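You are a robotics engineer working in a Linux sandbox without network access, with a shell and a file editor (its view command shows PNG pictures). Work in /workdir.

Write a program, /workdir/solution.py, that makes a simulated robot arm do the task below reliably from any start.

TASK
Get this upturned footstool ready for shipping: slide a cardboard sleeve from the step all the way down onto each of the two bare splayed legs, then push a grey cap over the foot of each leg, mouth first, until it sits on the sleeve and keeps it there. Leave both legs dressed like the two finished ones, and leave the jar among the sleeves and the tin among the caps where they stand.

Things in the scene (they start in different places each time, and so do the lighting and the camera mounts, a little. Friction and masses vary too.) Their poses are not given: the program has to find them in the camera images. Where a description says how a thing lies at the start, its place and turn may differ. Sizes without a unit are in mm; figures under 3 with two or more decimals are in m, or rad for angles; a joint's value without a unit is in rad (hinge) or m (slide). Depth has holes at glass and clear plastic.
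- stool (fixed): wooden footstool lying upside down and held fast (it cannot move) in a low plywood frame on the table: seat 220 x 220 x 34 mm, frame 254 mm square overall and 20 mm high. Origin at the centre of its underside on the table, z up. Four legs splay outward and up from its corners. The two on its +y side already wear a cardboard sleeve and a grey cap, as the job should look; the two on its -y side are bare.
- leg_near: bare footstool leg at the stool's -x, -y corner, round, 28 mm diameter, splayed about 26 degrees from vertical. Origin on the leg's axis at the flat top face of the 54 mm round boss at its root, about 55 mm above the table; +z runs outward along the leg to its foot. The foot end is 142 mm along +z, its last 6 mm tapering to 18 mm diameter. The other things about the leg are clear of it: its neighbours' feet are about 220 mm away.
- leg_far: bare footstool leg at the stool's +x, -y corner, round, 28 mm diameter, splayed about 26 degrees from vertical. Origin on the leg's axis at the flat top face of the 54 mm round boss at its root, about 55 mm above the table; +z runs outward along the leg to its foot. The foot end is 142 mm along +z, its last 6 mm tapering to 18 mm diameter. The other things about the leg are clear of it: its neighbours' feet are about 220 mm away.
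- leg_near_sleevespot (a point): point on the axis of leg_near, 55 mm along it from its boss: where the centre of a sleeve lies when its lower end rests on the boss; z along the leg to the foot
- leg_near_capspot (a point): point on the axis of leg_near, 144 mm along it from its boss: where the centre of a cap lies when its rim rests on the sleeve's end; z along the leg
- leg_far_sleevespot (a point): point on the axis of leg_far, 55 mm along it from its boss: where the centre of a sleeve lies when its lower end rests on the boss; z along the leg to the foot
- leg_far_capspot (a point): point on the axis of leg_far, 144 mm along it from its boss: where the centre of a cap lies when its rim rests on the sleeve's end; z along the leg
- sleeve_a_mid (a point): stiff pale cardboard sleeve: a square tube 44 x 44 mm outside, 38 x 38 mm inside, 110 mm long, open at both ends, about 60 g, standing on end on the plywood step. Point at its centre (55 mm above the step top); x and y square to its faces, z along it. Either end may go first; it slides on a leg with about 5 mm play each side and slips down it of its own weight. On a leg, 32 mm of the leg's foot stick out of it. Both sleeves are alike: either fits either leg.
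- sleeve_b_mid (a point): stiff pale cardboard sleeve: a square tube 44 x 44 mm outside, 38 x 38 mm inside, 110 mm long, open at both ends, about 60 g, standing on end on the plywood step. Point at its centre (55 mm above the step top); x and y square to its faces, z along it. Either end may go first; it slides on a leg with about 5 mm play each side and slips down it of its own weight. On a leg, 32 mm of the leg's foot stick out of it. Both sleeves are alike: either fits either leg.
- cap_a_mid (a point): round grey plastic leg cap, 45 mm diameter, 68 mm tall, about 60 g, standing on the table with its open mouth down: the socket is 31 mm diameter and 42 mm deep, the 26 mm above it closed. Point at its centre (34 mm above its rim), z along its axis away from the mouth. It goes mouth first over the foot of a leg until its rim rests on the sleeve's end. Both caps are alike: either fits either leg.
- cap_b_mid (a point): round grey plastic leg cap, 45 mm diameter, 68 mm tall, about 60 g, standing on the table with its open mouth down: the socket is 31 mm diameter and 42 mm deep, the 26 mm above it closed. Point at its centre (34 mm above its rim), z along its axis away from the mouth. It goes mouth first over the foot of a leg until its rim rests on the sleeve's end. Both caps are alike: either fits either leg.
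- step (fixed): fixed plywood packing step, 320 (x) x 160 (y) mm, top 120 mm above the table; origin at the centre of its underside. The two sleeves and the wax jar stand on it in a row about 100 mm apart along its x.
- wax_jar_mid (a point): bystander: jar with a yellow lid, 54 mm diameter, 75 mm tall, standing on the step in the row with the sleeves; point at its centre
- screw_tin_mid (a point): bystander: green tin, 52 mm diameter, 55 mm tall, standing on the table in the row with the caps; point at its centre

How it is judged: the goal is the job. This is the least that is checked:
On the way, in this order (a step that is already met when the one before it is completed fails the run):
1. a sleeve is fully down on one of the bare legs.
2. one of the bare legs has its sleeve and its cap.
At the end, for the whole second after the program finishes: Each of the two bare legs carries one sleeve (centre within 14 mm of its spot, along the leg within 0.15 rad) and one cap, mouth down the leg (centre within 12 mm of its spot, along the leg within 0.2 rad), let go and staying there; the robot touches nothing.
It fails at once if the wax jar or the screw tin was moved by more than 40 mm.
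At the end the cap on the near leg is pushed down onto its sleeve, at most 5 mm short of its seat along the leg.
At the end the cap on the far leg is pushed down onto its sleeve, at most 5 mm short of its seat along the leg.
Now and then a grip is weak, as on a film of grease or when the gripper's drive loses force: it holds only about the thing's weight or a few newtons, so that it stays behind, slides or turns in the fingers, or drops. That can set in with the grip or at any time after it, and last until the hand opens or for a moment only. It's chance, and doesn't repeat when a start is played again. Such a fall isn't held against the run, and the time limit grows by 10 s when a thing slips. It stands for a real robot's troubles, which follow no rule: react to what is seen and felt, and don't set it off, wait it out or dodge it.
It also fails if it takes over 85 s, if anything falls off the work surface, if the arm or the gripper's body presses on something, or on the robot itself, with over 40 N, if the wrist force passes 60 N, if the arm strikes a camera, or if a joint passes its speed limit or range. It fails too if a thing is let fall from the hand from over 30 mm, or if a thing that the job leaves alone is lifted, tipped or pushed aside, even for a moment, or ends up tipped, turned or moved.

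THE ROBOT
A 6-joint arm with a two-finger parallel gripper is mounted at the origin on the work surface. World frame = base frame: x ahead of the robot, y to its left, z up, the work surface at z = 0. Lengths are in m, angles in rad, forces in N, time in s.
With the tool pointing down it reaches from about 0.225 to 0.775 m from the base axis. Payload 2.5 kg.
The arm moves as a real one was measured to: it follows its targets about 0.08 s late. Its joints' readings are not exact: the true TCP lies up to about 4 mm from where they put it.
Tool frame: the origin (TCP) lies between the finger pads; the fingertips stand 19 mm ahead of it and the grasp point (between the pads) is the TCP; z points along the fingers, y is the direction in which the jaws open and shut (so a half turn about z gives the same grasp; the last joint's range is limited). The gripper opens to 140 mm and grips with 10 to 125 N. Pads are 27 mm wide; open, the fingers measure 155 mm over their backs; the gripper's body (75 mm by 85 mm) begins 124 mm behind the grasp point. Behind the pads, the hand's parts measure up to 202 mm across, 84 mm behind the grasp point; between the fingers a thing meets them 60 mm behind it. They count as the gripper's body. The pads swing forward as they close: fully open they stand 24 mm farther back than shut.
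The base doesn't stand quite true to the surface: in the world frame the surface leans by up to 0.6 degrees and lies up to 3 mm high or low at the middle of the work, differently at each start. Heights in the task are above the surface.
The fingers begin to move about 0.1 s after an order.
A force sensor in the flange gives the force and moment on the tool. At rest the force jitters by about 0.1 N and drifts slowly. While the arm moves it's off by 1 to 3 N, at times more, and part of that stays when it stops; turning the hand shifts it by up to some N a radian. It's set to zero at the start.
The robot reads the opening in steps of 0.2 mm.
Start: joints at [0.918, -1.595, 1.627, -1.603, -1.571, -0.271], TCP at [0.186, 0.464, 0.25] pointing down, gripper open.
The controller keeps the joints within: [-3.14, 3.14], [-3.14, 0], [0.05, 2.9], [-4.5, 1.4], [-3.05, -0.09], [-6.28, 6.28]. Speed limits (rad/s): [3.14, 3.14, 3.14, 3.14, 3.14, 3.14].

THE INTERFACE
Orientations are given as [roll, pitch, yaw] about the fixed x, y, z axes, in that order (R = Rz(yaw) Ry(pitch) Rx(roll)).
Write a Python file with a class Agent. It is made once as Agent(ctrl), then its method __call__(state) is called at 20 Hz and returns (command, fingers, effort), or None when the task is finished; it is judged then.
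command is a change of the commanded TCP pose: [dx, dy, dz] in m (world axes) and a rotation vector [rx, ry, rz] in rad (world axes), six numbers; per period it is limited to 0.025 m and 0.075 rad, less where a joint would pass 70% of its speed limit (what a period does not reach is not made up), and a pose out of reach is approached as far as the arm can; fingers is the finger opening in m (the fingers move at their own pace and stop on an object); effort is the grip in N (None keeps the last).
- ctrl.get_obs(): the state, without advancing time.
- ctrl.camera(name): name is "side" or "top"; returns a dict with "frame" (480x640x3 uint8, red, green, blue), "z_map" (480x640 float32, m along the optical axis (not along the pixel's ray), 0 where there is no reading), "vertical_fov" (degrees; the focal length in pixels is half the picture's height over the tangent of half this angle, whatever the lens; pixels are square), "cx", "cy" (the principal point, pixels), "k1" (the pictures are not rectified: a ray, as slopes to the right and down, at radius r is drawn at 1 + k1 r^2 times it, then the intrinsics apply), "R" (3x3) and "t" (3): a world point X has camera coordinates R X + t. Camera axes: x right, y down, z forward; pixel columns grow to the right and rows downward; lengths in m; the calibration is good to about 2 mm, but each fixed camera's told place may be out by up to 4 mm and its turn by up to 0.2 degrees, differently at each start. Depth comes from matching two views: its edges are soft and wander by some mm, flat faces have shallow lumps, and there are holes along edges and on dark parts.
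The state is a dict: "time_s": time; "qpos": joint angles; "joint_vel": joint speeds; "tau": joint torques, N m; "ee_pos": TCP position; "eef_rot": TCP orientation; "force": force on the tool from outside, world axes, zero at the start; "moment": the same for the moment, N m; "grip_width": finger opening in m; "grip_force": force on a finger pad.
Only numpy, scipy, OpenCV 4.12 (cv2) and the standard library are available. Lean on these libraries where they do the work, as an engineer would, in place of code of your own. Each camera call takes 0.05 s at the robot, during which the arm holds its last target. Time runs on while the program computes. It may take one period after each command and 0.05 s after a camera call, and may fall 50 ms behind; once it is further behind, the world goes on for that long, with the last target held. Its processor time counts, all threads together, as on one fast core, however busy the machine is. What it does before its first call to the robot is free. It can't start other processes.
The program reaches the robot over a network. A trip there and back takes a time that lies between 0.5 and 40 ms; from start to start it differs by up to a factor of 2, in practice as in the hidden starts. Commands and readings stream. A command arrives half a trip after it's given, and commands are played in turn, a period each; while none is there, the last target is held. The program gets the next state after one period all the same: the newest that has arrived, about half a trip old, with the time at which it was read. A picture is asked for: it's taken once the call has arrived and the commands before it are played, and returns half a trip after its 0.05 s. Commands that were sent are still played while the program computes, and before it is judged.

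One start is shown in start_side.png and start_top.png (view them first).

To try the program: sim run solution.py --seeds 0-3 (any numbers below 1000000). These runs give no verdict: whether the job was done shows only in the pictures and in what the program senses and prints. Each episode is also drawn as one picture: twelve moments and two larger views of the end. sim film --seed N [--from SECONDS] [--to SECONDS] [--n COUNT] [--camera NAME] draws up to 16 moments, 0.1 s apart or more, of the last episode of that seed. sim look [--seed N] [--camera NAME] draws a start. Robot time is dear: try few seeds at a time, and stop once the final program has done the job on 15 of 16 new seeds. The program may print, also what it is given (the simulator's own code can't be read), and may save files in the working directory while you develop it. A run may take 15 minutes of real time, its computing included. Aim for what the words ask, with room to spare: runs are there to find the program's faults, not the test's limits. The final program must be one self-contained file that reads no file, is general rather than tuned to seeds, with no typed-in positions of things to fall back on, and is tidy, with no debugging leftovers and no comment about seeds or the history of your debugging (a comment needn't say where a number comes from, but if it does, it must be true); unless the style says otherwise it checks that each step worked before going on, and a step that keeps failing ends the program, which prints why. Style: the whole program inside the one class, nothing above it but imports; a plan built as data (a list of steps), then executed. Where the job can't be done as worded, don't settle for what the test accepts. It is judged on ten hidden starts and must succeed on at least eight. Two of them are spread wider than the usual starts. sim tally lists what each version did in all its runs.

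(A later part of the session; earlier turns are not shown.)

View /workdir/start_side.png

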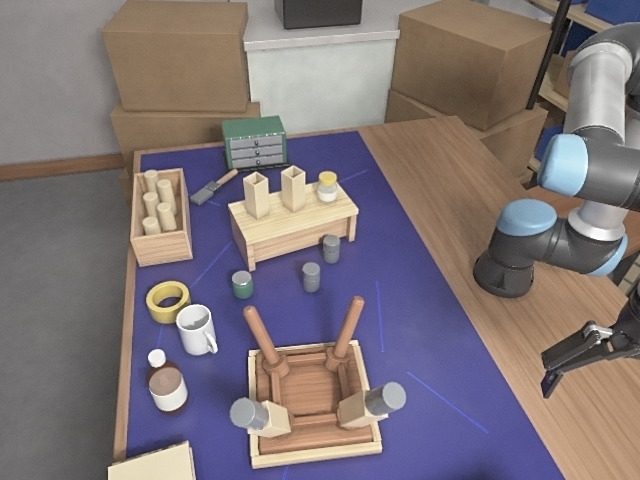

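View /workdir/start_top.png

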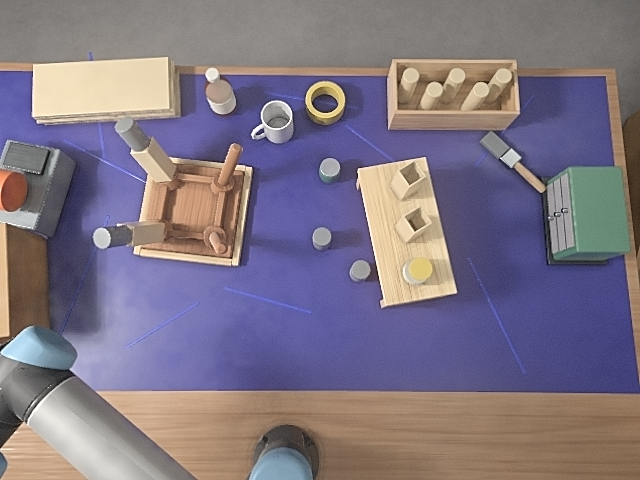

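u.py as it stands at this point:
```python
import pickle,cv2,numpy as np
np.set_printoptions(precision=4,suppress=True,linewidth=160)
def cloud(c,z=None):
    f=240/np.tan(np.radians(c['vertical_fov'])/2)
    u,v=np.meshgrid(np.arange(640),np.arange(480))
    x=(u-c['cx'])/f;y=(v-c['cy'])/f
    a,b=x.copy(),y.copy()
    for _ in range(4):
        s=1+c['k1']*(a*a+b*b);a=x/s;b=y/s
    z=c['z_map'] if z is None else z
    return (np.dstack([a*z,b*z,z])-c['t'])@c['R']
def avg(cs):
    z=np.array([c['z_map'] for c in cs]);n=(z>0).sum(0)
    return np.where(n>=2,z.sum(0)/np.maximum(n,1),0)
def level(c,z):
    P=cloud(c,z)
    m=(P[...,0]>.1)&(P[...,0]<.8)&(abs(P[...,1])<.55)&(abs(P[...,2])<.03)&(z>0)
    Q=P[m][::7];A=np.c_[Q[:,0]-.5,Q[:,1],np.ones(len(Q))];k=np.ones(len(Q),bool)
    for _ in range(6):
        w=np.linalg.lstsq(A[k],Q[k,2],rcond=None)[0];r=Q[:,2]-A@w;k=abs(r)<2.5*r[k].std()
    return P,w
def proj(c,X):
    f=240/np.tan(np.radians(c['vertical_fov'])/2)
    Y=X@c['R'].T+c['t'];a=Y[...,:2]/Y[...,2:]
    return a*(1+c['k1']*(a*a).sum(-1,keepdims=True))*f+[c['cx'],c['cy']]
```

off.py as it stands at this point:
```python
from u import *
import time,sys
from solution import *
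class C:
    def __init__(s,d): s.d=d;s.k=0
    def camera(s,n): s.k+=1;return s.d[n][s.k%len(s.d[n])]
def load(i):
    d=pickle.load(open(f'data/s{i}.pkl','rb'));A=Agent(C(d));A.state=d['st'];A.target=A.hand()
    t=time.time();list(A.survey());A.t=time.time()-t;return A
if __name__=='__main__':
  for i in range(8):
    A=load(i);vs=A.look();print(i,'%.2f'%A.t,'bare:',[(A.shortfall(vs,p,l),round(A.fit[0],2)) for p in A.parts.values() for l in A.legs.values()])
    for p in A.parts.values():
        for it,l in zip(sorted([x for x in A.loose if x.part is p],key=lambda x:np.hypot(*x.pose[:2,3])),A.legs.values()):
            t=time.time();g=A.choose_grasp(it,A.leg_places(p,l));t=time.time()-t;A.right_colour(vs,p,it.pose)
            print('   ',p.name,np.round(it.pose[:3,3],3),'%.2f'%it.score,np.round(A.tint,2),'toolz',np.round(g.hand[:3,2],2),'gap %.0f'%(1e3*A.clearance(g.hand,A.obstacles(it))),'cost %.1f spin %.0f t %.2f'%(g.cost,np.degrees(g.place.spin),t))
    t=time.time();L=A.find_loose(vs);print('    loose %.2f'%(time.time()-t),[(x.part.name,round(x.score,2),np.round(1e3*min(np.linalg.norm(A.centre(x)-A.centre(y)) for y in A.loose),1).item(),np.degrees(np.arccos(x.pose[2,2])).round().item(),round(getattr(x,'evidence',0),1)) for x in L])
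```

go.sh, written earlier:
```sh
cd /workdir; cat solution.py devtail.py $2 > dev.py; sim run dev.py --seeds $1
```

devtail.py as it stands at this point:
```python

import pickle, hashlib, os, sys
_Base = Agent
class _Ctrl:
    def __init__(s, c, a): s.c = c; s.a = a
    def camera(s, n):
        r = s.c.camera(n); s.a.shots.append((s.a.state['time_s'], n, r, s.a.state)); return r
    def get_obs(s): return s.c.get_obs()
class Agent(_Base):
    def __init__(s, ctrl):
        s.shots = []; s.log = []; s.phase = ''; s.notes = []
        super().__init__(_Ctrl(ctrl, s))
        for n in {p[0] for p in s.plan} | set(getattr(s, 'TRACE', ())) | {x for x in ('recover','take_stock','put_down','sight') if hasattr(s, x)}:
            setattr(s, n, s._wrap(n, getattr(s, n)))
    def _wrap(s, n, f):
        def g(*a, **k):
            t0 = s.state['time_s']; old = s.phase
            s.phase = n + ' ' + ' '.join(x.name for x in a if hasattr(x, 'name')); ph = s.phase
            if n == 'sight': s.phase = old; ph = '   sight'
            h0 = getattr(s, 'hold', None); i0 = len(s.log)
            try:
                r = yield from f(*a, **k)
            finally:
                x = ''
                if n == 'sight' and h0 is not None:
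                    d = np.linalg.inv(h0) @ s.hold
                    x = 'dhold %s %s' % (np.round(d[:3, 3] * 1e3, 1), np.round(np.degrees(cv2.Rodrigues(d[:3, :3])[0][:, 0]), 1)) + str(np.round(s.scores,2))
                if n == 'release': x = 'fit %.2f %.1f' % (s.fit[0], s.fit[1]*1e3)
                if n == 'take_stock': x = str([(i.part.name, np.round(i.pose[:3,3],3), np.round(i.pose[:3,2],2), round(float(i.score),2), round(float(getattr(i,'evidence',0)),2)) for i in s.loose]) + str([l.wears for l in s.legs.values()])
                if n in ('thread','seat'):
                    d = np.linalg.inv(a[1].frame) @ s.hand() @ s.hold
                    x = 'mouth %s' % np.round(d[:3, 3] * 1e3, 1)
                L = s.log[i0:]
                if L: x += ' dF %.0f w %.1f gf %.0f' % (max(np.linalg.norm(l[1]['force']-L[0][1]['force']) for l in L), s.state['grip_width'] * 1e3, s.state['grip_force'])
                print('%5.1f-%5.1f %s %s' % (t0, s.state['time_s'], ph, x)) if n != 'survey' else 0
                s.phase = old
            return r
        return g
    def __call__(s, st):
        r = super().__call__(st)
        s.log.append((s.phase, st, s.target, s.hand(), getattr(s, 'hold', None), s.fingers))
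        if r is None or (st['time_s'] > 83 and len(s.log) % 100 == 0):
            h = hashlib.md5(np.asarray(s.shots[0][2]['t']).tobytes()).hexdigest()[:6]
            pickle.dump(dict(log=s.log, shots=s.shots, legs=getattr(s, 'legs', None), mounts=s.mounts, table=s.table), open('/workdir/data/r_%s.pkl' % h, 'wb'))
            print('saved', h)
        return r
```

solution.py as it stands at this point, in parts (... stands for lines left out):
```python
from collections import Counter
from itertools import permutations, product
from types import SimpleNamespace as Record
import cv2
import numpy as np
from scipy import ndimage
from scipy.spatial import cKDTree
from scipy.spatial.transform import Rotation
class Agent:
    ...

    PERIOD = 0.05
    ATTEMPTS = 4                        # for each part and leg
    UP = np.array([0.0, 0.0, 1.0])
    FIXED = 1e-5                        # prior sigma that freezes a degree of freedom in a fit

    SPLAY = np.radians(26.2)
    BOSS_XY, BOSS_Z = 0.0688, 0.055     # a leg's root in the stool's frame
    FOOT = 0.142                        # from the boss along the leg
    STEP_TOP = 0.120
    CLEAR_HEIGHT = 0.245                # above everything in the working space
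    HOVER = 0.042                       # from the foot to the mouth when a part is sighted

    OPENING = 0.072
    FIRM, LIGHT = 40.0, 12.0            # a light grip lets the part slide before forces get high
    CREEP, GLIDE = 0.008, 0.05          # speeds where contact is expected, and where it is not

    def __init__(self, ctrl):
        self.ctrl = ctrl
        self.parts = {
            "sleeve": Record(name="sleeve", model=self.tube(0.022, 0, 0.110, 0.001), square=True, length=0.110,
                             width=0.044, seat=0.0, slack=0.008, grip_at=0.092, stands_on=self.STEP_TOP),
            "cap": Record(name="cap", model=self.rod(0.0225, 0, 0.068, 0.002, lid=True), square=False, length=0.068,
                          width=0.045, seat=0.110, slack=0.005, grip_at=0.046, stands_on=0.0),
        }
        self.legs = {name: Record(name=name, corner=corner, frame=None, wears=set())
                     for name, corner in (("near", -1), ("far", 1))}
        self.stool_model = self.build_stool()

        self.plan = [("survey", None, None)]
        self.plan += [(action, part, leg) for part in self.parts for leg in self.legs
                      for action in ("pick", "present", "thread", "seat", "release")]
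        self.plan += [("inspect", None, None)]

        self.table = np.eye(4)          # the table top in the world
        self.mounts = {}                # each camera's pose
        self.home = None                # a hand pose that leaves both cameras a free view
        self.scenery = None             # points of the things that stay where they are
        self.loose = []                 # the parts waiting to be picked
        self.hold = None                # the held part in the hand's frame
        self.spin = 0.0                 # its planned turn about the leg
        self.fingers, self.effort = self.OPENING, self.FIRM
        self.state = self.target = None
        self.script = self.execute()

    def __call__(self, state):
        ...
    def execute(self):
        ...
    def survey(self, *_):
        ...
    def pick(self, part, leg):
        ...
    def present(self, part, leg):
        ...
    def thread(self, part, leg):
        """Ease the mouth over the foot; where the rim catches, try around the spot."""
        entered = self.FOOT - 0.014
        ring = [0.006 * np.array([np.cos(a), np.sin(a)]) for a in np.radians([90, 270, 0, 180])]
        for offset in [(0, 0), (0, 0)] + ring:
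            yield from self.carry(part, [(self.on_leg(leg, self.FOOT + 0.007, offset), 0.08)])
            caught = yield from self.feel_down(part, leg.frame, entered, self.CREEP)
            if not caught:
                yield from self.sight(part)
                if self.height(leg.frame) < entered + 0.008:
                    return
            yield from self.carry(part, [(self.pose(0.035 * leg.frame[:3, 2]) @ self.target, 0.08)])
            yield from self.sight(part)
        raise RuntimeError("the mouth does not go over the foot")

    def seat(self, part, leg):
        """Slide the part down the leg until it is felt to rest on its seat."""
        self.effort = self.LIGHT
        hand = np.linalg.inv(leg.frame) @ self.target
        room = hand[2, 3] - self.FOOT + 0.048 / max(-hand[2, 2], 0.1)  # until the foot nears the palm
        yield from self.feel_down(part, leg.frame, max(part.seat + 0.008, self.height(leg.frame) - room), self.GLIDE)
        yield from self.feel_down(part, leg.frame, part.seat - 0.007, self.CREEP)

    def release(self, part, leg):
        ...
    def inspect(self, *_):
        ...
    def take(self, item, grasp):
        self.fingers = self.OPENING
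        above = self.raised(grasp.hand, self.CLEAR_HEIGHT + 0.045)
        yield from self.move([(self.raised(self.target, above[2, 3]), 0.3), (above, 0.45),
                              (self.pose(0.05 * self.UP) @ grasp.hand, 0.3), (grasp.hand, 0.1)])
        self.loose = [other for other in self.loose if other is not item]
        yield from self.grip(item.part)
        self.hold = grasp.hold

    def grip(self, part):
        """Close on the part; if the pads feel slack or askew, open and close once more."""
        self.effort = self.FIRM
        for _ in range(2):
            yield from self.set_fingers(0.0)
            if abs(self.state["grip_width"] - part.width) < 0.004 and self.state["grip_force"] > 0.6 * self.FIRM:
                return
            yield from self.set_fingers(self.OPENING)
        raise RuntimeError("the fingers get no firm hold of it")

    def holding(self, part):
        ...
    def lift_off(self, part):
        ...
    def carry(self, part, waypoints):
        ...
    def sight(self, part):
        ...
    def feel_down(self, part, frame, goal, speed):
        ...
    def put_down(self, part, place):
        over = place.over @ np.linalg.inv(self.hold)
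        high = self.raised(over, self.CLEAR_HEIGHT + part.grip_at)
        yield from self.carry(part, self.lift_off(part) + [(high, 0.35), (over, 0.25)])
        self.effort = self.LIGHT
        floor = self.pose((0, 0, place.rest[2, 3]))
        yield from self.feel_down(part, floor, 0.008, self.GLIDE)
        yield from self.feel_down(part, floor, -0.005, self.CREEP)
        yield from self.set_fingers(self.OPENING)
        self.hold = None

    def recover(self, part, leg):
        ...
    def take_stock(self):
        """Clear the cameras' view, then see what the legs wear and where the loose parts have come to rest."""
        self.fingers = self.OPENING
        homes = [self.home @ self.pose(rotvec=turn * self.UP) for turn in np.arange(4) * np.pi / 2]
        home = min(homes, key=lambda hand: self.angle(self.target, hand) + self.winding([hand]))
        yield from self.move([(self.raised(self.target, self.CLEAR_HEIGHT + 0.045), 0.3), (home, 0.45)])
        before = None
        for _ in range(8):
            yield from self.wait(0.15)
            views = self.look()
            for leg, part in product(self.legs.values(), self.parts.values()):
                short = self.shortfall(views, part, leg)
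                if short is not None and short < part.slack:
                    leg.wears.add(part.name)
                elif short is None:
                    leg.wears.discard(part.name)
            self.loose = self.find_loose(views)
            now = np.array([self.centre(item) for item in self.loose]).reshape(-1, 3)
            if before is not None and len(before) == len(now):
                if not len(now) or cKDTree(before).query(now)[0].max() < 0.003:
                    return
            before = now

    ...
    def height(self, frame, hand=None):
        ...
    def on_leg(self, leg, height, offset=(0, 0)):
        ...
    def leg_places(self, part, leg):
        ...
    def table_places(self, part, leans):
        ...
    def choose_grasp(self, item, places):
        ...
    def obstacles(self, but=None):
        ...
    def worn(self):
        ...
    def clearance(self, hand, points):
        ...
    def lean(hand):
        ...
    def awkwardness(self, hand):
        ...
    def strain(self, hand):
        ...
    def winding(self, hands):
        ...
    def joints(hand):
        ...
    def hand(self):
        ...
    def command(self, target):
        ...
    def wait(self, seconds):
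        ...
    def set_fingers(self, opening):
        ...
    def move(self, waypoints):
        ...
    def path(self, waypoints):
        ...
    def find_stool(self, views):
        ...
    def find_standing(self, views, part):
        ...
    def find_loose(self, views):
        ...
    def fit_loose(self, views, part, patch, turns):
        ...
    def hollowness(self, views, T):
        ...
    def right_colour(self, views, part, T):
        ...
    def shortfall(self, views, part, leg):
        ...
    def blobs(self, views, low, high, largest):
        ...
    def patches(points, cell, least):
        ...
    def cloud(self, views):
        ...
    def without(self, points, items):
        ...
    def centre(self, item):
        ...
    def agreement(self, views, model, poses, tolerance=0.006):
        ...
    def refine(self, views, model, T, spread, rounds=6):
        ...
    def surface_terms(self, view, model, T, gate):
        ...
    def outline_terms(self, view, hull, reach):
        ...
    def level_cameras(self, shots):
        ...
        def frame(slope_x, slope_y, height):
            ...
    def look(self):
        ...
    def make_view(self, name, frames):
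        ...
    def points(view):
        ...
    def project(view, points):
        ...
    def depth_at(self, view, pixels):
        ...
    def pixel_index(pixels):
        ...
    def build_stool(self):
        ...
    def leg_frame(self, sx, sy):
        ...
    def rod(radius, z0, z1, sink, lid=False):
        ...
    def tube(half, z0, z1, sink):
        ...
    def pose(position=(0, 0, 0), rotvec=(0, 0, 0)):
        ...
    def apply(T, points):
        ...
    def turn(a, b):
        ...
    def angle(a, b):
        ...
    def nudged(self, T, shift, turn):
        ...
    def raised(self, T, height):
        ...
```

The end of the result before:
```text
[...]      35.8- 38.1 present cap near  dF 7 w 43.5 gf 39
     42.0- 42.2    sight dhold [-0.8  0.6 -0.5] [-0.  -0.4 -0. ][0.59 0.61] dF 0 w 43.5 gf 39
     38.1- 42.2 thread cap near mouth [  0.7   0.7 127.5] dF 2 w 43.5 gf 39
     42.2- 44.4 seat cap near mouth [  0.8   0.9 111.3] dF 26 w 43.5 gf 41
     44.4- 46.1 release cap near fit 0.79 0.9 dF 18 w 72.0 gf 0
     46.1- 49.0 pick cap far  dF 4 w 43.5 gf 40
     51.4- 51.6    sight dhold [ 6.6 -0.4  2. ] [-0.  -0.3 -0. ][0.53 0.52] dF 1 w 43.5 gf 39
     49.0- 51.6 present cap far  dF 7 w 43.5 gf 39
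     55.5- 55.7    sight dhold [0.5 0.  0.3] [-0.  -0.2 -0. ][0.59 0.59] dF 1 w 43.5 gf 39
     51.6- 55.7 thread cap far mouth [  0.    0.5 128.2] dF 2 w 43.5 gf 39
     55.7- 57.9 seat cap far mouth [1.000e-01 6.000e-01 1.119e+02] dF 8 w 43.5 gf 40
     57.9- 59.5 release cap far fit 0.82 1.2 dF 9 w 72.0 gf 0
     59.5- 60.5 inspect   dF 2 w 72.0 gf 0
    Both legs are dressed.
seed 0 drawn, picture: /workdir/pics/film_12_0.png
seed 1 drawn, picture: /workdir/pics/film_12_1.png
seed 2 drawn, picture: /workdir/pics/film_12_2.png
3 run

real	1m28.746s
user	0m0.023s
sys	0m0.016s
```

```bash
cd /workdir; rm -f data/r_*.pkl; python3 - <<'E'
s=open('solution.py').read()
s=s.replace("    FIRM, LIGHT = 40.0, 12.0            # a light grip lets the part slide before forces get high\n","    GRIP = 20.0                         # light enough for a part to slide before forces get high\n")
s=s.replace("self.fingers, self.effort = self.OPENING, self.FIRM","self.fingers = self.OPENING")
s=s.replace("        self.effort = self.LIGHT\n","").replace("        self.effort = self.FIRM\n","").replace("self.FIRM","self.GRIP").replace("self.effort","self.GRIP")
s=s.replace("OPENING = 0.072","OPENING = 0.078").replace("0.0688, 0.055 ","0.069, 0.056  ").replace("0.008, 0.05  ","0.008, 0.065 ")
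s=s.replace("entered = self.FOOT - 0.014","entered = self.FOOT - 0.012").replace("self.FOOT + 0.007, offset","self.FOOT + 0.005, offset").replace("max(part.seat + 0.008, self","max(part.seat + 0.006, self").replace("part.seat - 0.007, self.CREEP","part.seat - 0.006, self.CREEP")
open('solution.py','w').write(s)
s=open('devtail.py').read()
s=s.replace("pickle.dump(dict(log=s.log, shots=s.shots,","os.makedirs('/workdir/data/'+h,exist_ok=True)\n            for k,x in enumerate(s.shots if os.path.exists('/workdir/SAVE') else []): pickle.dump(x, open('/workdir/data/%s/%03d.pkl'%(h,k),'wb'))\n            pickle.dump(dict(log=s.log, scenery=s.scenery,")
s=s.replace("import pickle,","np.set_printoptions(suppress=True)\nimport pickle,")
open('devtail.py','w').write(s)
E
touch SAVE
cat > inj1.py <<'E'

_A = Agent
class Agent(_A):
    """fault injection: open the fingers for a moment while carrying"""
    done = set(); left = 0; t0 = {}
    DROPS = {'present sleeve near': 1.3, 'present cap far': 1.2}
    def __call__(s, st):
        r = super().__call__(st)
        s.t0.setdefault(s.phase, st['time_s'])
        if s.phase in s.DROPS and s.phase not in s.done and st['time_s'] - s.t0[s.phase] > s.DROPS[s.phase]:
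            s.done.add(s.phase); s.left = 3; print('DROP', st['time_s'])
        if s.left and r: s.left -= 1; r = (r[0], 0.055, r[2])
        return r
E
time ./go.sh 3 inj1.py
```

```text
seed 3: ran (88.74 s, 18.21 s of it while the program computed)
  peaks (forces smoothed over 0.04 s; joint_speed as a share of its limit): {'wrist_N': 16.48, 'joint_speed': 0.51}
  printed:
      0.0-  4.3 pick sleeve near  dF 4 w 43.2 gf 20
    DROP 5.675
      4.3-  6.2 present sleeve near  dF 5 w 0.0 gf 0
    6.2 s, present (sleeve, near leg): it slipped out of the fingers
      6.2- 14.9 take_stock  [('sleeve', array([0.334, 0.035, 0.023]), array([-0.94,  0.35,  0.01]), 0.92, 0.0), ('sleeve', array([ 0.377, -0.412,  0.1  ]), array([ 0.96,  0.29, -0.01]), 0.76, 0.0), ('sleeve', array([ 0.462, -0.333,  0.1  ]), array([-0.14, -0.99, -0.01]), 0.81, 0.0), ('cap', array([ 0.462, -0.059, -0.   ]), array([0.02, 0.03, 1.  ]), 0.91, 1.72), ('sleeve', array([ 0.538, -0.369,  0.122]), array([-0.02,  0.01,  1.  ]), 0.88, 0.0), ('cap', array([ 0.564, -0.033, -0.001]), array([ 0., -0.,  1.]), 0.89, 1.7)][set(), set()] dF 6 w 78.0 gf 0
      6.2- 14.9 recover sleeve near  dF 6 w 78.0 gf 0
     14.9- 18.9 pick sleeve near  dF 12 w 43.2 gf 25
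     22.3- 22.5    sight dhold [-24.2  -2.2   5.3] [-0.1 11.3 -0.1][0.01 0.65] dF 1 w 43.0 gf 25
     23.3- 23.5    sight dhold [-0.4 -0.3 -0.5] [-0.   0.7  0. ][0.69 0.7 ] dF 1 w 43.0 gf 25
     18.9- 23.5 present sleeve near  dF 6 w 43.0 gf 25
     26.9- 27.1    sight dhold [-0.2 -0.  -0. ] [-0.1 -0.   0. ][0.77 0.76] dF 0 w 43.0 gf 25
     23.5- 27.1 thread sleeve near mouth [  0.2   0.1 129.9] dF 2 w 43.0 gf 25
     27.1- 30.8 seat sleeve near mouth [0.  0.7 0.8] dF 17 w 43.0 gf 26
     30.8- 32.5 release sleeve near fit 0.86 1.9 dF 15 w 78.0 gf 0
     32.5- 35.8 pick sleeve far  dF 7 w 43.9 gf 20
     38.4- 38.6    sight dhold [-1.9  2.4 -3.3] [ 0.1  1.  -0.1][0.75 0.75] dF 1 w 43.9 gf 19
     35.8- 38.6 present sleeve far  dF 5 w 43.9 gf 19
     42.0- 42.1    sight dhold [0.1 0.  0.3] [ 0.1  0.  -0.1][0.74 0.75] dF 1 w 43.9 gf 19
     38.6- 42.1 thread sleeve far mouth [ -0.    0.1 130.3] dF 2 w 43.9 gf 19
     42.1- 46.0 seat sleeve far mouth [0.1 0.4 0.3] dF 8 w 43.9 gf 20
     46.0- 47.6 release sleeve far fit 0.89 1.1 dF 7 w 78.0 gf 0
     47.6- 50.7 pick cap near  dF 3 w 44.2 gf 20
     53.4- 53.6    sight dhold [-1.7 -5.8  1. ] [ 0.  -1.4  0. ][0.56 0.57] dF 0 w 44.2 gf 20
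     50.7- 53.6 present cap near  dF 5 w 44.2 gf 20
     57.0- 57.2    sight dhold [ 0.3 -1.   0.8] [-0.  -0.5  0. ][0.55 0.35] dF 0 w 44.2 gf 20
     53.6- 57.2 thread cap near mouth [ -1.   -0.4 130.7] dF 1 w 44.2 gf 20
     57.2- 59.1 seat cap near mouth [ -1.4   0.1 111.6] dF 15 w 44.2 gf 21
     59.1- 60.8 release cap near fit 0.75 0.3 dF 15 w 78.0 gf 0
     60.8- 63.9 pick cap far  dF 5 w 44.2 gf 20
    DROP 65.15
     63.9- 65.7 present cap far  dF 5 w 1.1 gf 0
    65.7 s, present (cap, far leg): it slipped out of the fingers
     65.7- 74.4 take_stock  [('cap', array([ 0.311, -0.017,  0.025]), array([ 0.71, -0.71, -0.02]), 0.78, 0.0), ('sleeve', array([ 0.39 , -0.416,  0.101]), array([ 0.95,  0.33, -0.03]), 0.72, 0.0), ('sleeve', array([ 0.428, -0.439,  0.099]), array([0.18, 0.98, 0.01]), 0.85, 0.0), ('sleeve', array([ 0.516, -0.445,  0.102]), array([ 0.43,  0.9 , -0.04]), 0.85, 0.0)][{'cap'}, {'sleeve'}] dF 5 w 78.0 gf 0
     65.7- 74.4 recover cap far  dF 5 w 78.0 gf 0
     74.4- 74.4 pick sleeve near 
    74.4 s, pick (sleeve, near leg): no grasp is within reach and clear of the things around
     74.4- 83.3 take_stock  [('cap', array([ 0.312, -0.017,  0.024]), array([ 0.71, -0.7 , -0.01]), 0.79, 0.0), ('sleeve', array([ 0.513, -0.337,  0.1  ]), array([ 0.49, -0.87,  0.05]), 0.63, 0.0)][{'cap'}, {'sleeve'}] dF 1 w 78.0 gf 0
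     74.4- 83.3 recover sleeve near  dF 1 w 78.0 gf 0
     83.3- 83.3 pick sleeve near 
    83.3 s, pick (sleeve, near leg): no grasp is within reach and clear of the things around
     83.3- 85.8 take_stock  [('cap', array([ 0.312, -0.017,  0.024]), array([ 0.7 , -0.71, -0.01]), 0.77, 0.0), ('sleeve', array([ 0.39 , -0.416,  0.102]), array([ 0.94,  0.33, -0.02]), 0.73, 0.0), ('sleeve', array([ 0.494, -0.379,  0.099]), array([-0.94, -0.33,  0.02]), 0.73, 0.0), ('sleeve', array([ 0.511, -0.435,  0.102]), array([ 0.53,  0.85, -0.03]), 0.89, 0.0)][{'cap'}, {'sleeve'}] dF 0 w 78.0 gf 0
     83.3- 85.8 recover sleeve near  dF 0 w 78.0 gf 0
     85.8- 85.8 pick sleeve near 
    85.8 s, pick (sleeve, near leg): no grasp is within reach and clear of the things around
    Giving up: pick (sleeve, near leg) keeps failing.
    saved 72a447
seed 3 drawn, picture: /workdir/pics/film_13_3.png
1 run

real	2m2.384s
user	0m0.032s
sys	0m0.004s
```

View /workdir/pics/film_13_3.png

```bash
cd /workdir; cat > rp.py <<'E'
from u import *
from solution import *
import glob,time,sys
class C:
    def __init__(s,sh): s.sh=list(sh)
    def camera(s,n):
        k=[x[1] for x in s.sh].index(n);x=s.sh.pop(k);s.sh.append(x);return x[2]
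def run(h):
    d=pickle.load(open(f'data/r_{h}.pkl','rb'));sh=[pickle.load(open(f,'rb')) for f in sorted(glob.glob(f'data/{h}/*.pkl'))]
    A=Agent(C(sh[:6]));A.state=sh[0][3];A.target=A.hand();list(A.survey())
    return A,d,[sh[k:k+3] for k in range(6,len(sh),3)]
def at(A,g): A.ctrl=C(g);A.state=g[0][3];A.target=A.hand();return A.look()
def crop(A,v,X,r=60,z=4,items=()):
    c0=np.clip(A.project(v,np.array(X))[0].astype(int)-r,0,[640-2*r,480-2*r]);im=cv2.resize(v.colour[c0[1]:c0[1]+2*r,c0[0]:c0[0]+2*r,::-1],None,fx=z,fy=z,interpolation=cv2.INTER_CUBIC)
    for it in items:
        q=((A.project(v,A.apply(it.pose,it.part.model.hulls[0]))[0]-c0+.5)*z).astype(np.int32);cv2.polylines(im,[cv2.convexHull(q)],True,(0,255,0),1)
        cv2.circle(im,tuple(((A.project(v,it.pose[:3,3])[0]-c0+.5)*z).astype(int).tolist()),3,(0,0,255),-1)
    return im
E
cat > t1.py <<'E'
from rp import *
A,d,G=run('72a447');print([round(g[0][0],1) for g in G])
g=[g for g in G if 68<g[0][0]][1];vs=at(A,g)
for l in A.legs.values():
    for p in A.parts.values(): A.tint=None;print(l.name,p.name,A.shortfall(vs,p,l),A.fit,A.tint)
cv2.imwrite('h.png',np.vstack([np.hstack([crop(A,v,X,80) for v in vs]) for X in ([.5,.17,.12],[.33,0,.02])]))
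E
python3 t1.py
```

View /workdir/h.png

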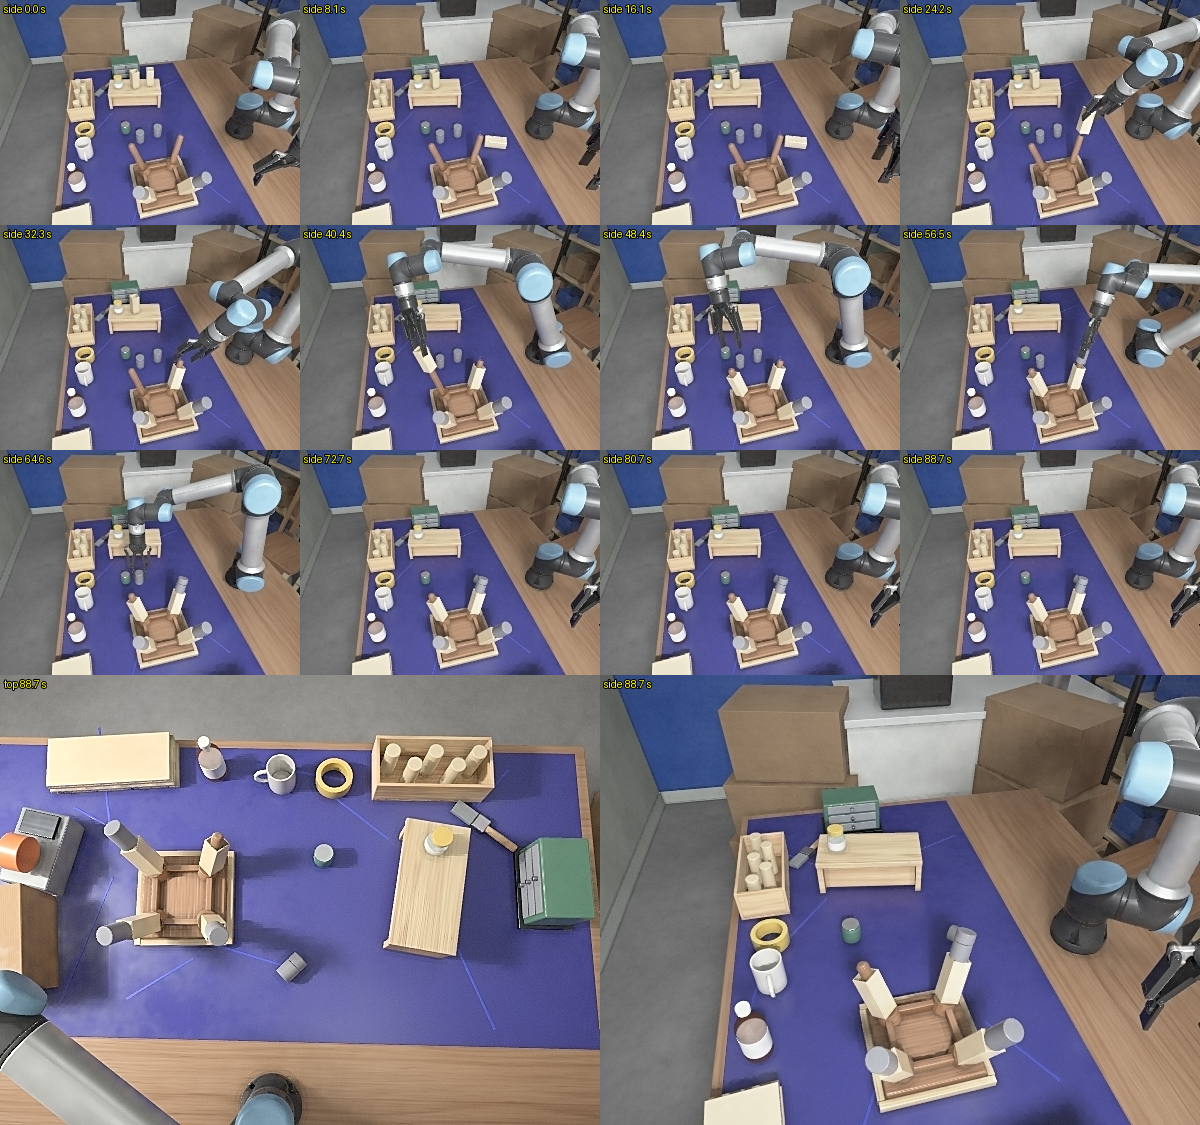

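```text
[8.0, 9.1, 10.0, 11.1, 12.0, 13.0, 13.9, 14.9, 22.5, 23.5, 27.1, 32.5, 38.6, 42.1, 47.6, 53.6, 57.2, 60.8, 67.5, 68.5, 69.4, 70.4, 71.4, 72.3, 73.4, 74.4, 76.3, 77.3, 78.3, 79.3, 80.3, 81.3, 82.3, 83.3, 84.8, 85.8]
near sleeve 0.04108301826547163 (np.float64(0.5418618299352274), np.float64(0.04108301826547163)) (np.float64(0.09388335704125184), np.float64(-0.021186440677966045), np.float64(0.0))
near cap 0.00031772783045933006 (np.float64(0.8948789075364322), np.float64(0.00031772783045933006)) (np.float64(-0.04273179143842565), np.float64(0.0), np.float64(0.0))
far sleeve 0.0012615515700637459 (np.float64(0.8527155279203303), np.float64(0.0012615515700637459)) (np.float64(0.13507689386747668), np.float64(-0.03516485403794711), np.float64(0.0))
far cap None (np.float64(-0.6525006004870627), np.float64(0.003017963489713768)) None
```

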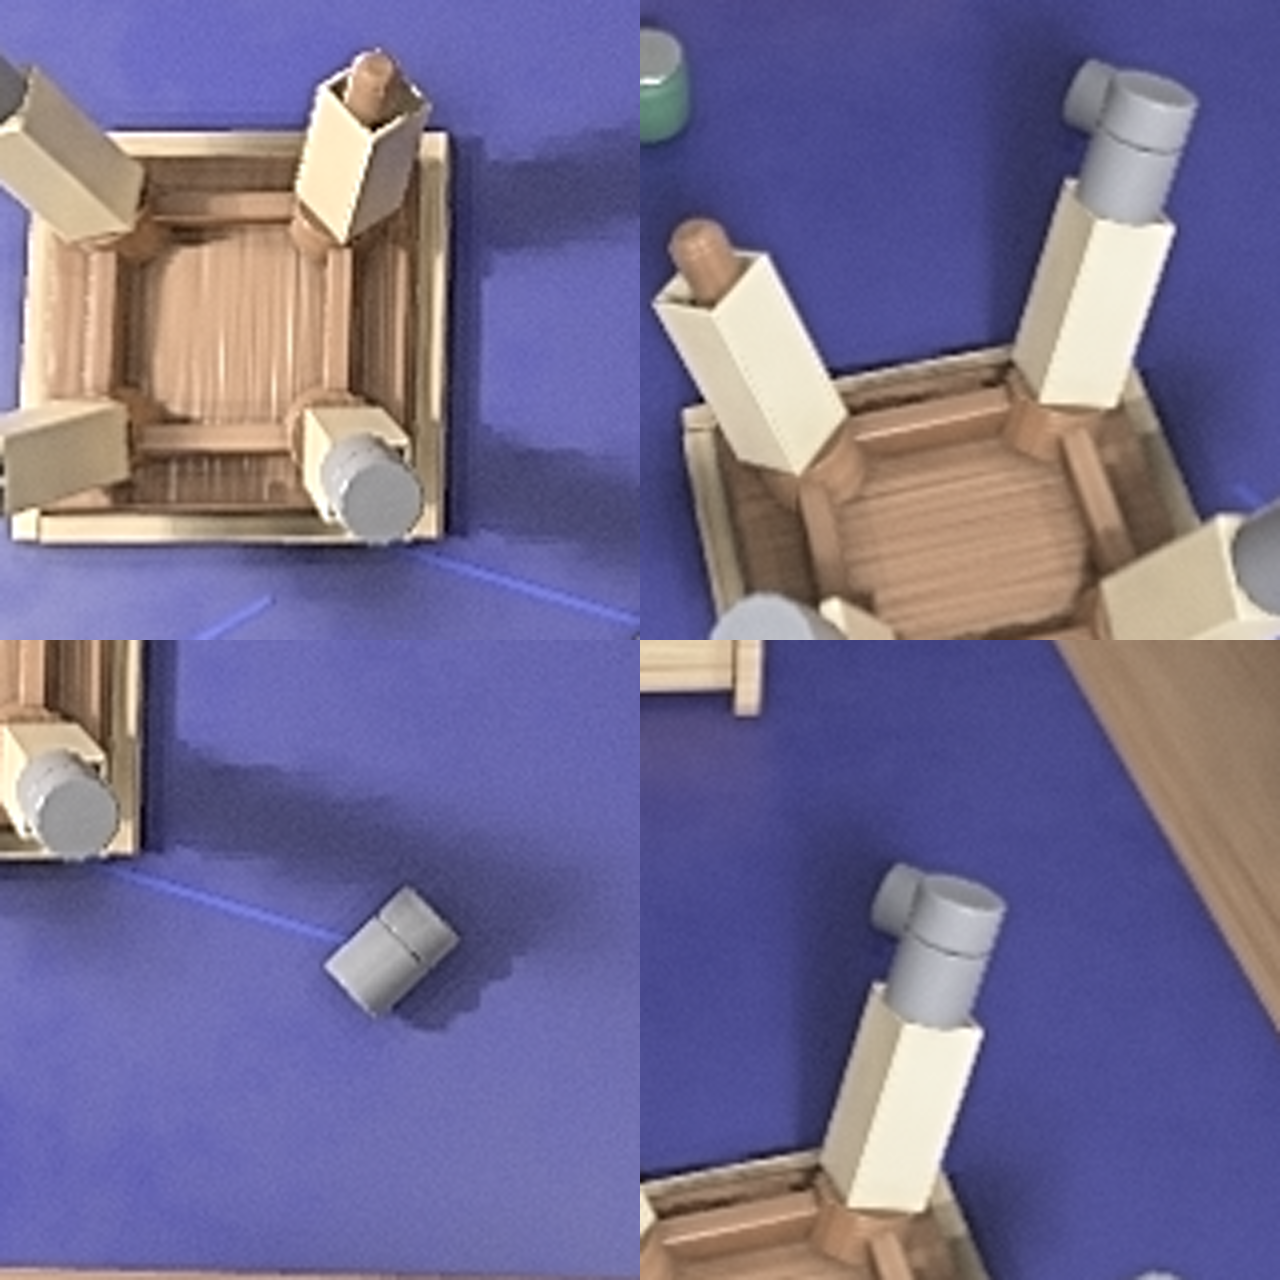

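```bash
cd /workdir; python3 - <<'E'
from u import *
d=pickle.load(open('data/r_72a447.pkl','rb'))
for ph,st,tg,h,hold,fi in d['log'][::2]:
    if 17.4<st['time_s']<22.4: print('%.2f'%st['time_s'],ph[:7],h[:3,3].round(3),h[:3,2].round(2),st['force'].round(1),st['moment'].round(2),'%.1f %.0f'%(st['grip_width']*1e3,st['grip_force']),st['qpos'].round(1))
E
cat > t2.py <<'E'
from off import *
def seam(A,views,T):
    ang=np.linspace(0,2*np.pi,36,endpoint=False);ring=np.c_[np.cos(ang),np.sin(ang),0*ang];zs=np.arange(.018,.0505,.001)
    out=[]
    for v in views:
        P=A.apply(T,.0225*ring[:,None]+zs[:,None]*A.UP);ray=P[:,16]-v.eye
        px,ex=A.project(v,P);ok=(-(ray*(ring@T[:3,:3].T)).sum(1)>.45*np.linalg.norm(ray,axis=1))&(abs(A.depth_at(v,px)-ex)<.015).all(1)
        if ok.sum()<3: out.append((0,0));continue
        g=cv2.remap(v.colour,px[ok].astype(np.float32),None,cv2.INTER_LINEAR).mean(2)
        r=abs(g[:,3:-3]-(g[:,:-6]+g[:,6:])/2).mean(0);z=zs[3:-3]
        out.append((r[abs(z-.042)<.0035].max(),r[abs(z-.026)<.0035].max()))
    return np.round(out,1).tolist()
for i in range(8):
    A=load(i);vs=A.look();cap=A.parts['cap'];stool=A.legs['near'].frame@np.linalg.inv(A.leg_frame(-1,-1))
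    print(i,[seam(A,vs,x.pose) for x in A.loose if x.part is cap],[seam(A,vs,A.refine(vs,cap.model,stool@A.leg_frame(s,1)@A.pose((0,0,.11)),[.003]*3+[.02,.02,1e-5])) for s in (-1,1)])
import rp
A,d,G=rp.run('72a447');g=[g for g in G if 68<g[0][0]][1];vs=rp.at(A,g)
for x in A.find_loose(vs):
    if x.part.name=='cap': print(x.pose[:3,2],seam(A,vs,x.pose))
E
python3 t2.py
```

```text
17.41 pick sl [0.304 0.045 0.185] [-0.58  0.23 -0.78] [-2.1 -1.2 -0.2] [-0.44 -1.06  0.01] 78.0 0 [-0.3 -1.6  1.8 -1.1 -1.5 -3.1]
17.51 pick sl [0.304 0.046 0.155] [-0.58  0.23 -0.78] [-1.8 -0.9 -1. ] [-0.45 -1.07  0.01] 78.0 0 [-0.3 -1.5  1.8 -1.2 -1.5 -3.1]
17.61 pick sl [0.304 0.046 0.126] [-0.58  0.23 -0.78] [-2.9  0.2  0.5] [-0.46 -1.11  0.02] 78.0 0 [-0.3 -1.5  1.9 -1.3 -1.5 -3.1]
17.71 pick sl [0.304 0.046 0.099] [-0.58  0.23 -0.78] [-0.6  0.2  0.4] [-0.48 -1.16  0.02] 78.0 0 [-0.3 -1.5  1.9 -1.4 -1.5 -3.1]
17.81 pick sl [0.304 0.046 0.08 ] [-0.58  0.23 -0.78] [-2.2  0.1  0.2] [-0.49 -1.15  0.01] 78.0 0 [-0.3 -1.5  2.  -1.4 -1.5 -3.1]
17.91 pick sl [0.304 0.046 0.068] [-0.58  0.23 -0.78] [-2.9 -0.5 -0.2] [-0.45 -1.08  0.02] 78.0 0 [-0.3 -1.4  2.  -1.4 -1.5 -3.1]
18.01 pick sl [0.304 0.046 0.057] [-0.58  0.23 -0.78] [-2.1 -1.   0.3] [-0.45 -1.05  0.01] 78.0 0 [-0.3 -1.4  2.  -1.5 -1.5 -3.1]
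18.11 pick sl [0.304 0.046 0.048] [-0.58  0.23 -0.78] [-2.5 -1.4 -0. ] [-0.45 -1.08  0.01] 78.0 0 [-0.3 -1.4  2.  -1.5 -1.5 -3.1]
18.21 pick sl [0.304 0.046 0.04 ] [-0.58  0.23 -0.78] [-1.2 -1.2  0.3] [-0.46 -1.11  0.02] 78.0 0 [-0.3 -1.4  2.  -1.5 -1.5 -3.1]
18.31 pick sl [0.304 0.046 0.035] [-0.58  0.23 -0.78] [-1.4 -0.4  0.4] [-0.46 -1.1   0.01] 78.0 0 [-0.3 -1.4  2.  -1.5 -1.5 -3.1]
18.41 pick sl [0.304 0.046 0.034] [-0.58  0.23 -0.78] [-1.6 -1.1  0.6] [-0.46 -1.08  0.01] 78.0 0 [-0.3 -1.4  2.  -1.5 -1.5 -3.1]
18.51 pick sl [0.304 0.046 0.033] [-0.58  0.23 -0.78] [-1.5 -1.1  0.4] [-0.46 -1.07  0.02] 72.5 0 [-0.3 -1.4  2.  -1.5 -1.5 -3.1]
18.61 pick sl [0.304 0.046 0.034] [-0.58  0.23 -0.78] [-1.7 -1.1  0.5] [-0.47 -1.07  0.01] 57.3 0 [-0.3 -1.4  2.  -1.5 -1.5 -3.1]
18.71 pick sl [0.304 0.046 0.034] [-0.58  0.23 -0.78] [-1.1 -1.4 11.3] [0.12 1.06 0.02] 43.7 19 [-0.3 -1.4  2.  -1.5 -1.5 -3.1]
18.81 pick sl [0.304 0.046 0.034] [-0.58  0.23 -0.78] [-1.6 -0.9  5.2] [-0.2  -0.13 -0.  ] 43.7 19 [-0.3 -1.4  2.  -1.5 -1.5 -3.1]
18.91 present [0.304 0.046 0.034] [-0.58  0.23 -0.78] [-1.5 -1.2  1.8] [-0.38 -0.8   0.02] 43.2 25 [-0.3 -1.4  2.  -1.5 -1.5 -3.1]
19.01 present [0.304 0.046 0.034] [-0.58  0.23 -0.78] [-1.8 -1.  -0.2] [-0.51 -1.16  0.02] 43.5 13 [-0.3 -1.4  2.  -1.5 -1.5 -3.1]
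19.11 present [0.304 0.046 0.035] [-0.58  0.23 -0.78] [-2.  -0.6 -0.7] [-0.51 -1.2   0.01] 43.7 12 [-0.3 -1.4  2.  -1.5 -1.5 -3.1]
19.21 present [0.304 0.046 0.039] [-0.58  0.23 -0.78] [-1.5 -0.5 -0.8] [-0.51 -1.21  0.01] 43.7 12 [-0.3 -1.4  2.  -1.5 -1.5 -3.1]
19.31 present [0.304 0.046 0.048] [-0.58  0.23 -0.78] [-1.7 -0.9 -1.4] [-0.5  -1.2   0.01] 43.5 11 [-0.3 -1.4  2.  -1.5 -1.5 -3.1]
19.41 present [0.304 0.046 0.06 ] [-0.58  0.23 -0.78] [-0.4 -1.7 -2.6] [-0.69 -1.66  0.01] 43.0 25 [-0.3 -1.4  2.  -1.5 -1.5 -3.1]
19.51 present [0.304 0.046 0.078] [-0.58  0.23 -0.78] [-1.2 -1.5 -2.7] [-0.55 -1.31  0.02] 43.0 25 [-0.3 -1.5  2.  -1.4 -1.5 -3.1]
19.61 present [0.304 0.046 0.103] [-0.58  0.23 -0.78] [-1.9  0.2 -0.5] [-0.52 -1.25  0.02] 43.0 25 [-0.3 -1.5  1.9 -1.4 -1.5 -3.1]
19.71 present [0.304 0.046 0.13 ] [-0.58  0.23 -0.78] [-2.  -1.  -0.8] [-0.52 -1.21  0.01] 43.0 25 [-0.3 -1.5  1.9 -1.3 -1.5 -3.1]
19.81 present [0.304 0.046 0.158] [-0.58  0.23 -0.78] [ 0.  -1.8  0.6] [-0.51 -1.21  0.  ] 43.0 25 [-0.3 -1.5  1.8 -1.2 -1.5 -3.1]
19.91 present [0.304 0.046 0.186] [-0.58  0.23 -0.78] [-3.4 -0.1 -0.4] [-0.5  -1.2   0.01] 43.0 25 [-0.3 -1.6  1.8 -1.1 -1.5 -3.1]
20.01 present [0.304 0.046 0.214] [-0.58  0.23 -0.78] [-2.8  0.1 -0.4] [-0.51 -1.2   0.01] 43.0 25 [-0.3 -1.6  1.7 -1.1 -1.5 -3.1]
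20.11 present [0.304 0.046 0.242] [-0.58  0.23 -0.78] [-2.1 -1.6 -2.1] [-0.5  -1.2   0.02] 43.0 25 [-0.3 -1.6  1.6 -1.  -1.5 -3.1]
20.21 present [0.304 0.046 0.27 ] [-0.58  0.23 -0.78] [-3.  -0.3 -1. ] [-0.51 -1.2   0.02] 43.0 25 [-0.3 -1.6  1.6 -0.9 -1.5 -3.1]
20.31 present [0.304 0.046 0.298] [-0.58  0.23 -0.78] [-3.8  0.1 -0.9] [-0.49 -1.16  0.02] 43.0 25 [-0.3 -1.6  1.5 -0.8 -1.5 -3.1]
20.41 present [0.305 0.046 0.32 ] [-0.56  0.23 -0.79] [-1.9 -1.3  0. ] [-0.49 -1.12  0.03] 43.0 25 [-0.3 -1.6  1.5 -0.8 -1.5 -3.1]
20.51 present [0.308 0.048 0.331] [-0.52  0.23 -0.82] [-2.5 -1.1  2. ] [-0.5  -1.04  0.03] 43.0 25 [-0.3 -1.6  1.4 -0.8 -1.5 -3.1]
20.61 present [0.311 0.052 0.334] [-0.45  0.22 -0.87] [-1.3 -0.6  0.9] [-0.5  -0.92  0.04] 43.0 25 [-0.3 -1.7  1.5 -0.9 -1.5 -3. ]
20.71 present [0.316 0.055 0.333] [-0.38  0.19 -0.91] [-3.1 -1.9 -0.9] [-0.45 -0.76  0.03] 43.0 25 [-0.3 -1.7  1.5 -0.9 -1.5 -2.9]
20.81 present [0.32  0.059 0.331] [-0.3   0.16 -0.94] [-2.1 -0.7 -0.8] [-0.39 -0.59  0.02] 43.0 25 [-0.3 -1.8  1.6 -1.  -1.5 -2.8]
20.91 present [0.324 0.063 0.329] [-0.22  0.12 -0.97] [-1.5 -0.4 -0.4] [-0.3  -0.42  0.02] 43.0 25 [-0.3 -1.8  1.6 -1.1 -1.5 -2.7]
21.01 present [0.329 0.067 0.328] [-0.14  0.07 -0.99] [-1.7  0.3 -1.3] [-0.19 -0.26  0.01] 43.0 25 [-0.3 -1.9  1.6 -1.2 -1.5 -2.5]
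21.11 present [0.333 0.07  0.326] [-0.07  0.02 -1.  ] [-2.5  0.3 -1. ] [-0.05 -0.1   0.01] 43.0 25 [-0.2 -1.9  1.7 -1.3 -1.6 -2.4]
21.21 present [0.337 0.074 0.325] [-0.01 -0.04 -1.  ] [-0.9 -0.  -1.5] [0.06 0.06 0.02] 43.0 25 [-0.1 -2.   1.7 -1.3 -1.6 -2.2]
21.31 present [0.341 0.077 0.323] [ 0.05 -0.11 -0.99] [-1.4  0.3 -2.1] [0.21 0.17 0.01] 43.0 25 [-0.1 -2.   1.8 -1.4 -1.7 -2.1]
21.41 present [0.345 0.081 0.322] [ 0.1  -0.17 -0.98] [-1.3  0.4 -0.9] [0.36 0.28 0.02] 43.0 25 [ 0.  -2.   1.8 -1.5 -1.7 -1.9]
21.51 present [0.349 0.084 0.32 ] [ 0.14 -0.23 -0.96] [-1.1  0.9 -0.6] [0.5  0.38 0.01] 43.0 25 [ 0.1 -2.   1.8 -1.5 -1.8 -1.8]
21.61 present [0.352 0.087 0.319] [ 0.18 -0.3  -0.94] [-2.  -0.1 -1.4] [0.64 0.45 0.01] 43.0 25 [ 0.2 -2.   1.8 -1.6 -1.9 -1.6]
21.71 present [0.356 0.09  0.318] [ 0.2  -0.36 -0.91] [-0.4  0.2 -0.7] [0.79 0.5  0.  ] 43.0 25 [ 0.2 -2.   1.9 -1.6 -2.  -1.5]
21.81 present [0.36  0.093 0.316] [ 0.22 -0.43 -0.88] [-0.3 -0.1 -1.1] [0.94 0.54 0.01] 43.0 25 [ 0.3 -1.9  1.9 -1.6 -2.1 -1.3]
21.91 present [0.363 0.096 0.314] [ 0.24 -0.49 -0.84] [-0.6  0.9 -1.9] [1.1  0.55 0.02] 43.0 25 [ 0.4 -1.9  1.9 -1.6 -2.1 -1.2]
22.01 present [0.365 0.099 0.31 ] [ 0.25 -0.53 -0.81] [-0.3  1.2 -2. ] [1.23 0.56 0.04] 43.0 25 [ 0.4 -1.9  1.9 -1.6 -2.2 -1.1]
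22.11 present [0.366 0.1   0.302] [ 0.25 -0.54 -0.8 ] [ 0.1 -0.6 -2.8] [1.27 0.59 0.03] 43.0 25 [ 0.4 -1.9  1.9 -1.6 -2.2 -1. ]
22.21 present [0.367 0.1   0.296] [ 0.25 -0.55 -0.8 ] [-0.2 -0.2 -2.3] [1.27 0.6  0.02] 43.0 25 [ 0.4 -1.9  1.9 -1.6 -2.2 -1. ]
22.31 present [0.367 0.1   0.294] [ 0.25 -0.55 -0.8 ] [-0.2  0.4 -1.7] [1.22 0.58 0.01] 43.0 25 [ 0.4 -1.9  1.9 -1.6 -2.2 -1. ]
0 [[[0.0, 0.0], [7.1, 0.7]], [[0, 0], [0, 0]]] [[[1.7, 1.4], [1.2, 0.8]], [[1.8, 1.7], [0.0, 0.0]]]
1 [[[0.0, 0.0], [6.2, 1.0]], [[0, 0], [0, 0]]] [[[1.5, 1.5], [1.1, 0.9]], [[2.5, 1.9], [0.0, 0.0]]]
2 [[[0.0, 0.0], [8.3, 0.7]], [[0.0, 0.0], [4.1, 1.0]]] [[[2.0, 2.4], [0.0, 0.0]], [[1.7, 1.9], [0.0, 0.0]]]
3 [[[0.0, 0.0], [6.3, 0.8]], [[0.0, 0.0], [4.0, 1.3]]] [[[1.5, 1.9], [1.5, 0.7]], [[2.6, 1.7], [0.0, 0.0]]]
4 [[[0.0, 0.0], [6.1, 0.8]], [[0, 0], [0, 0]]] [[[2.7, 1.7], [0.0, 0.0]], [[1.8, 3.6], [0.0, 0.0]]]
5 [[[0.0, 0.0], [8.4, 0.8]], [[0.0, 0.0], [7.5, 2.2]]] [[[2.5, 1.2], [0.0, 0.0]], [[2.7, 1.8], [0.0, 0.0]]]
6 [[[0.0, 0.0], [6.1, 1.0]], [[0.0, 0.0], [10.5, 0.7]]] [[[4.1, 3.0], [2.8, 2.7]], [[1.6, 1.2], [0.0, 0.0]]]
7 [[[0.0, 0.0], [9.8, 1.0]], [[0.0, 0.0], [6.8, 1.0]]] [[[2.3, 2.2], [0.9, 1.2]], [[1.8, 2.0], [0.0, 0.0]]]
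[-0.7082  0.7058  0.0165] [[1.1, 24.5], [0.0, 0.0]]
```

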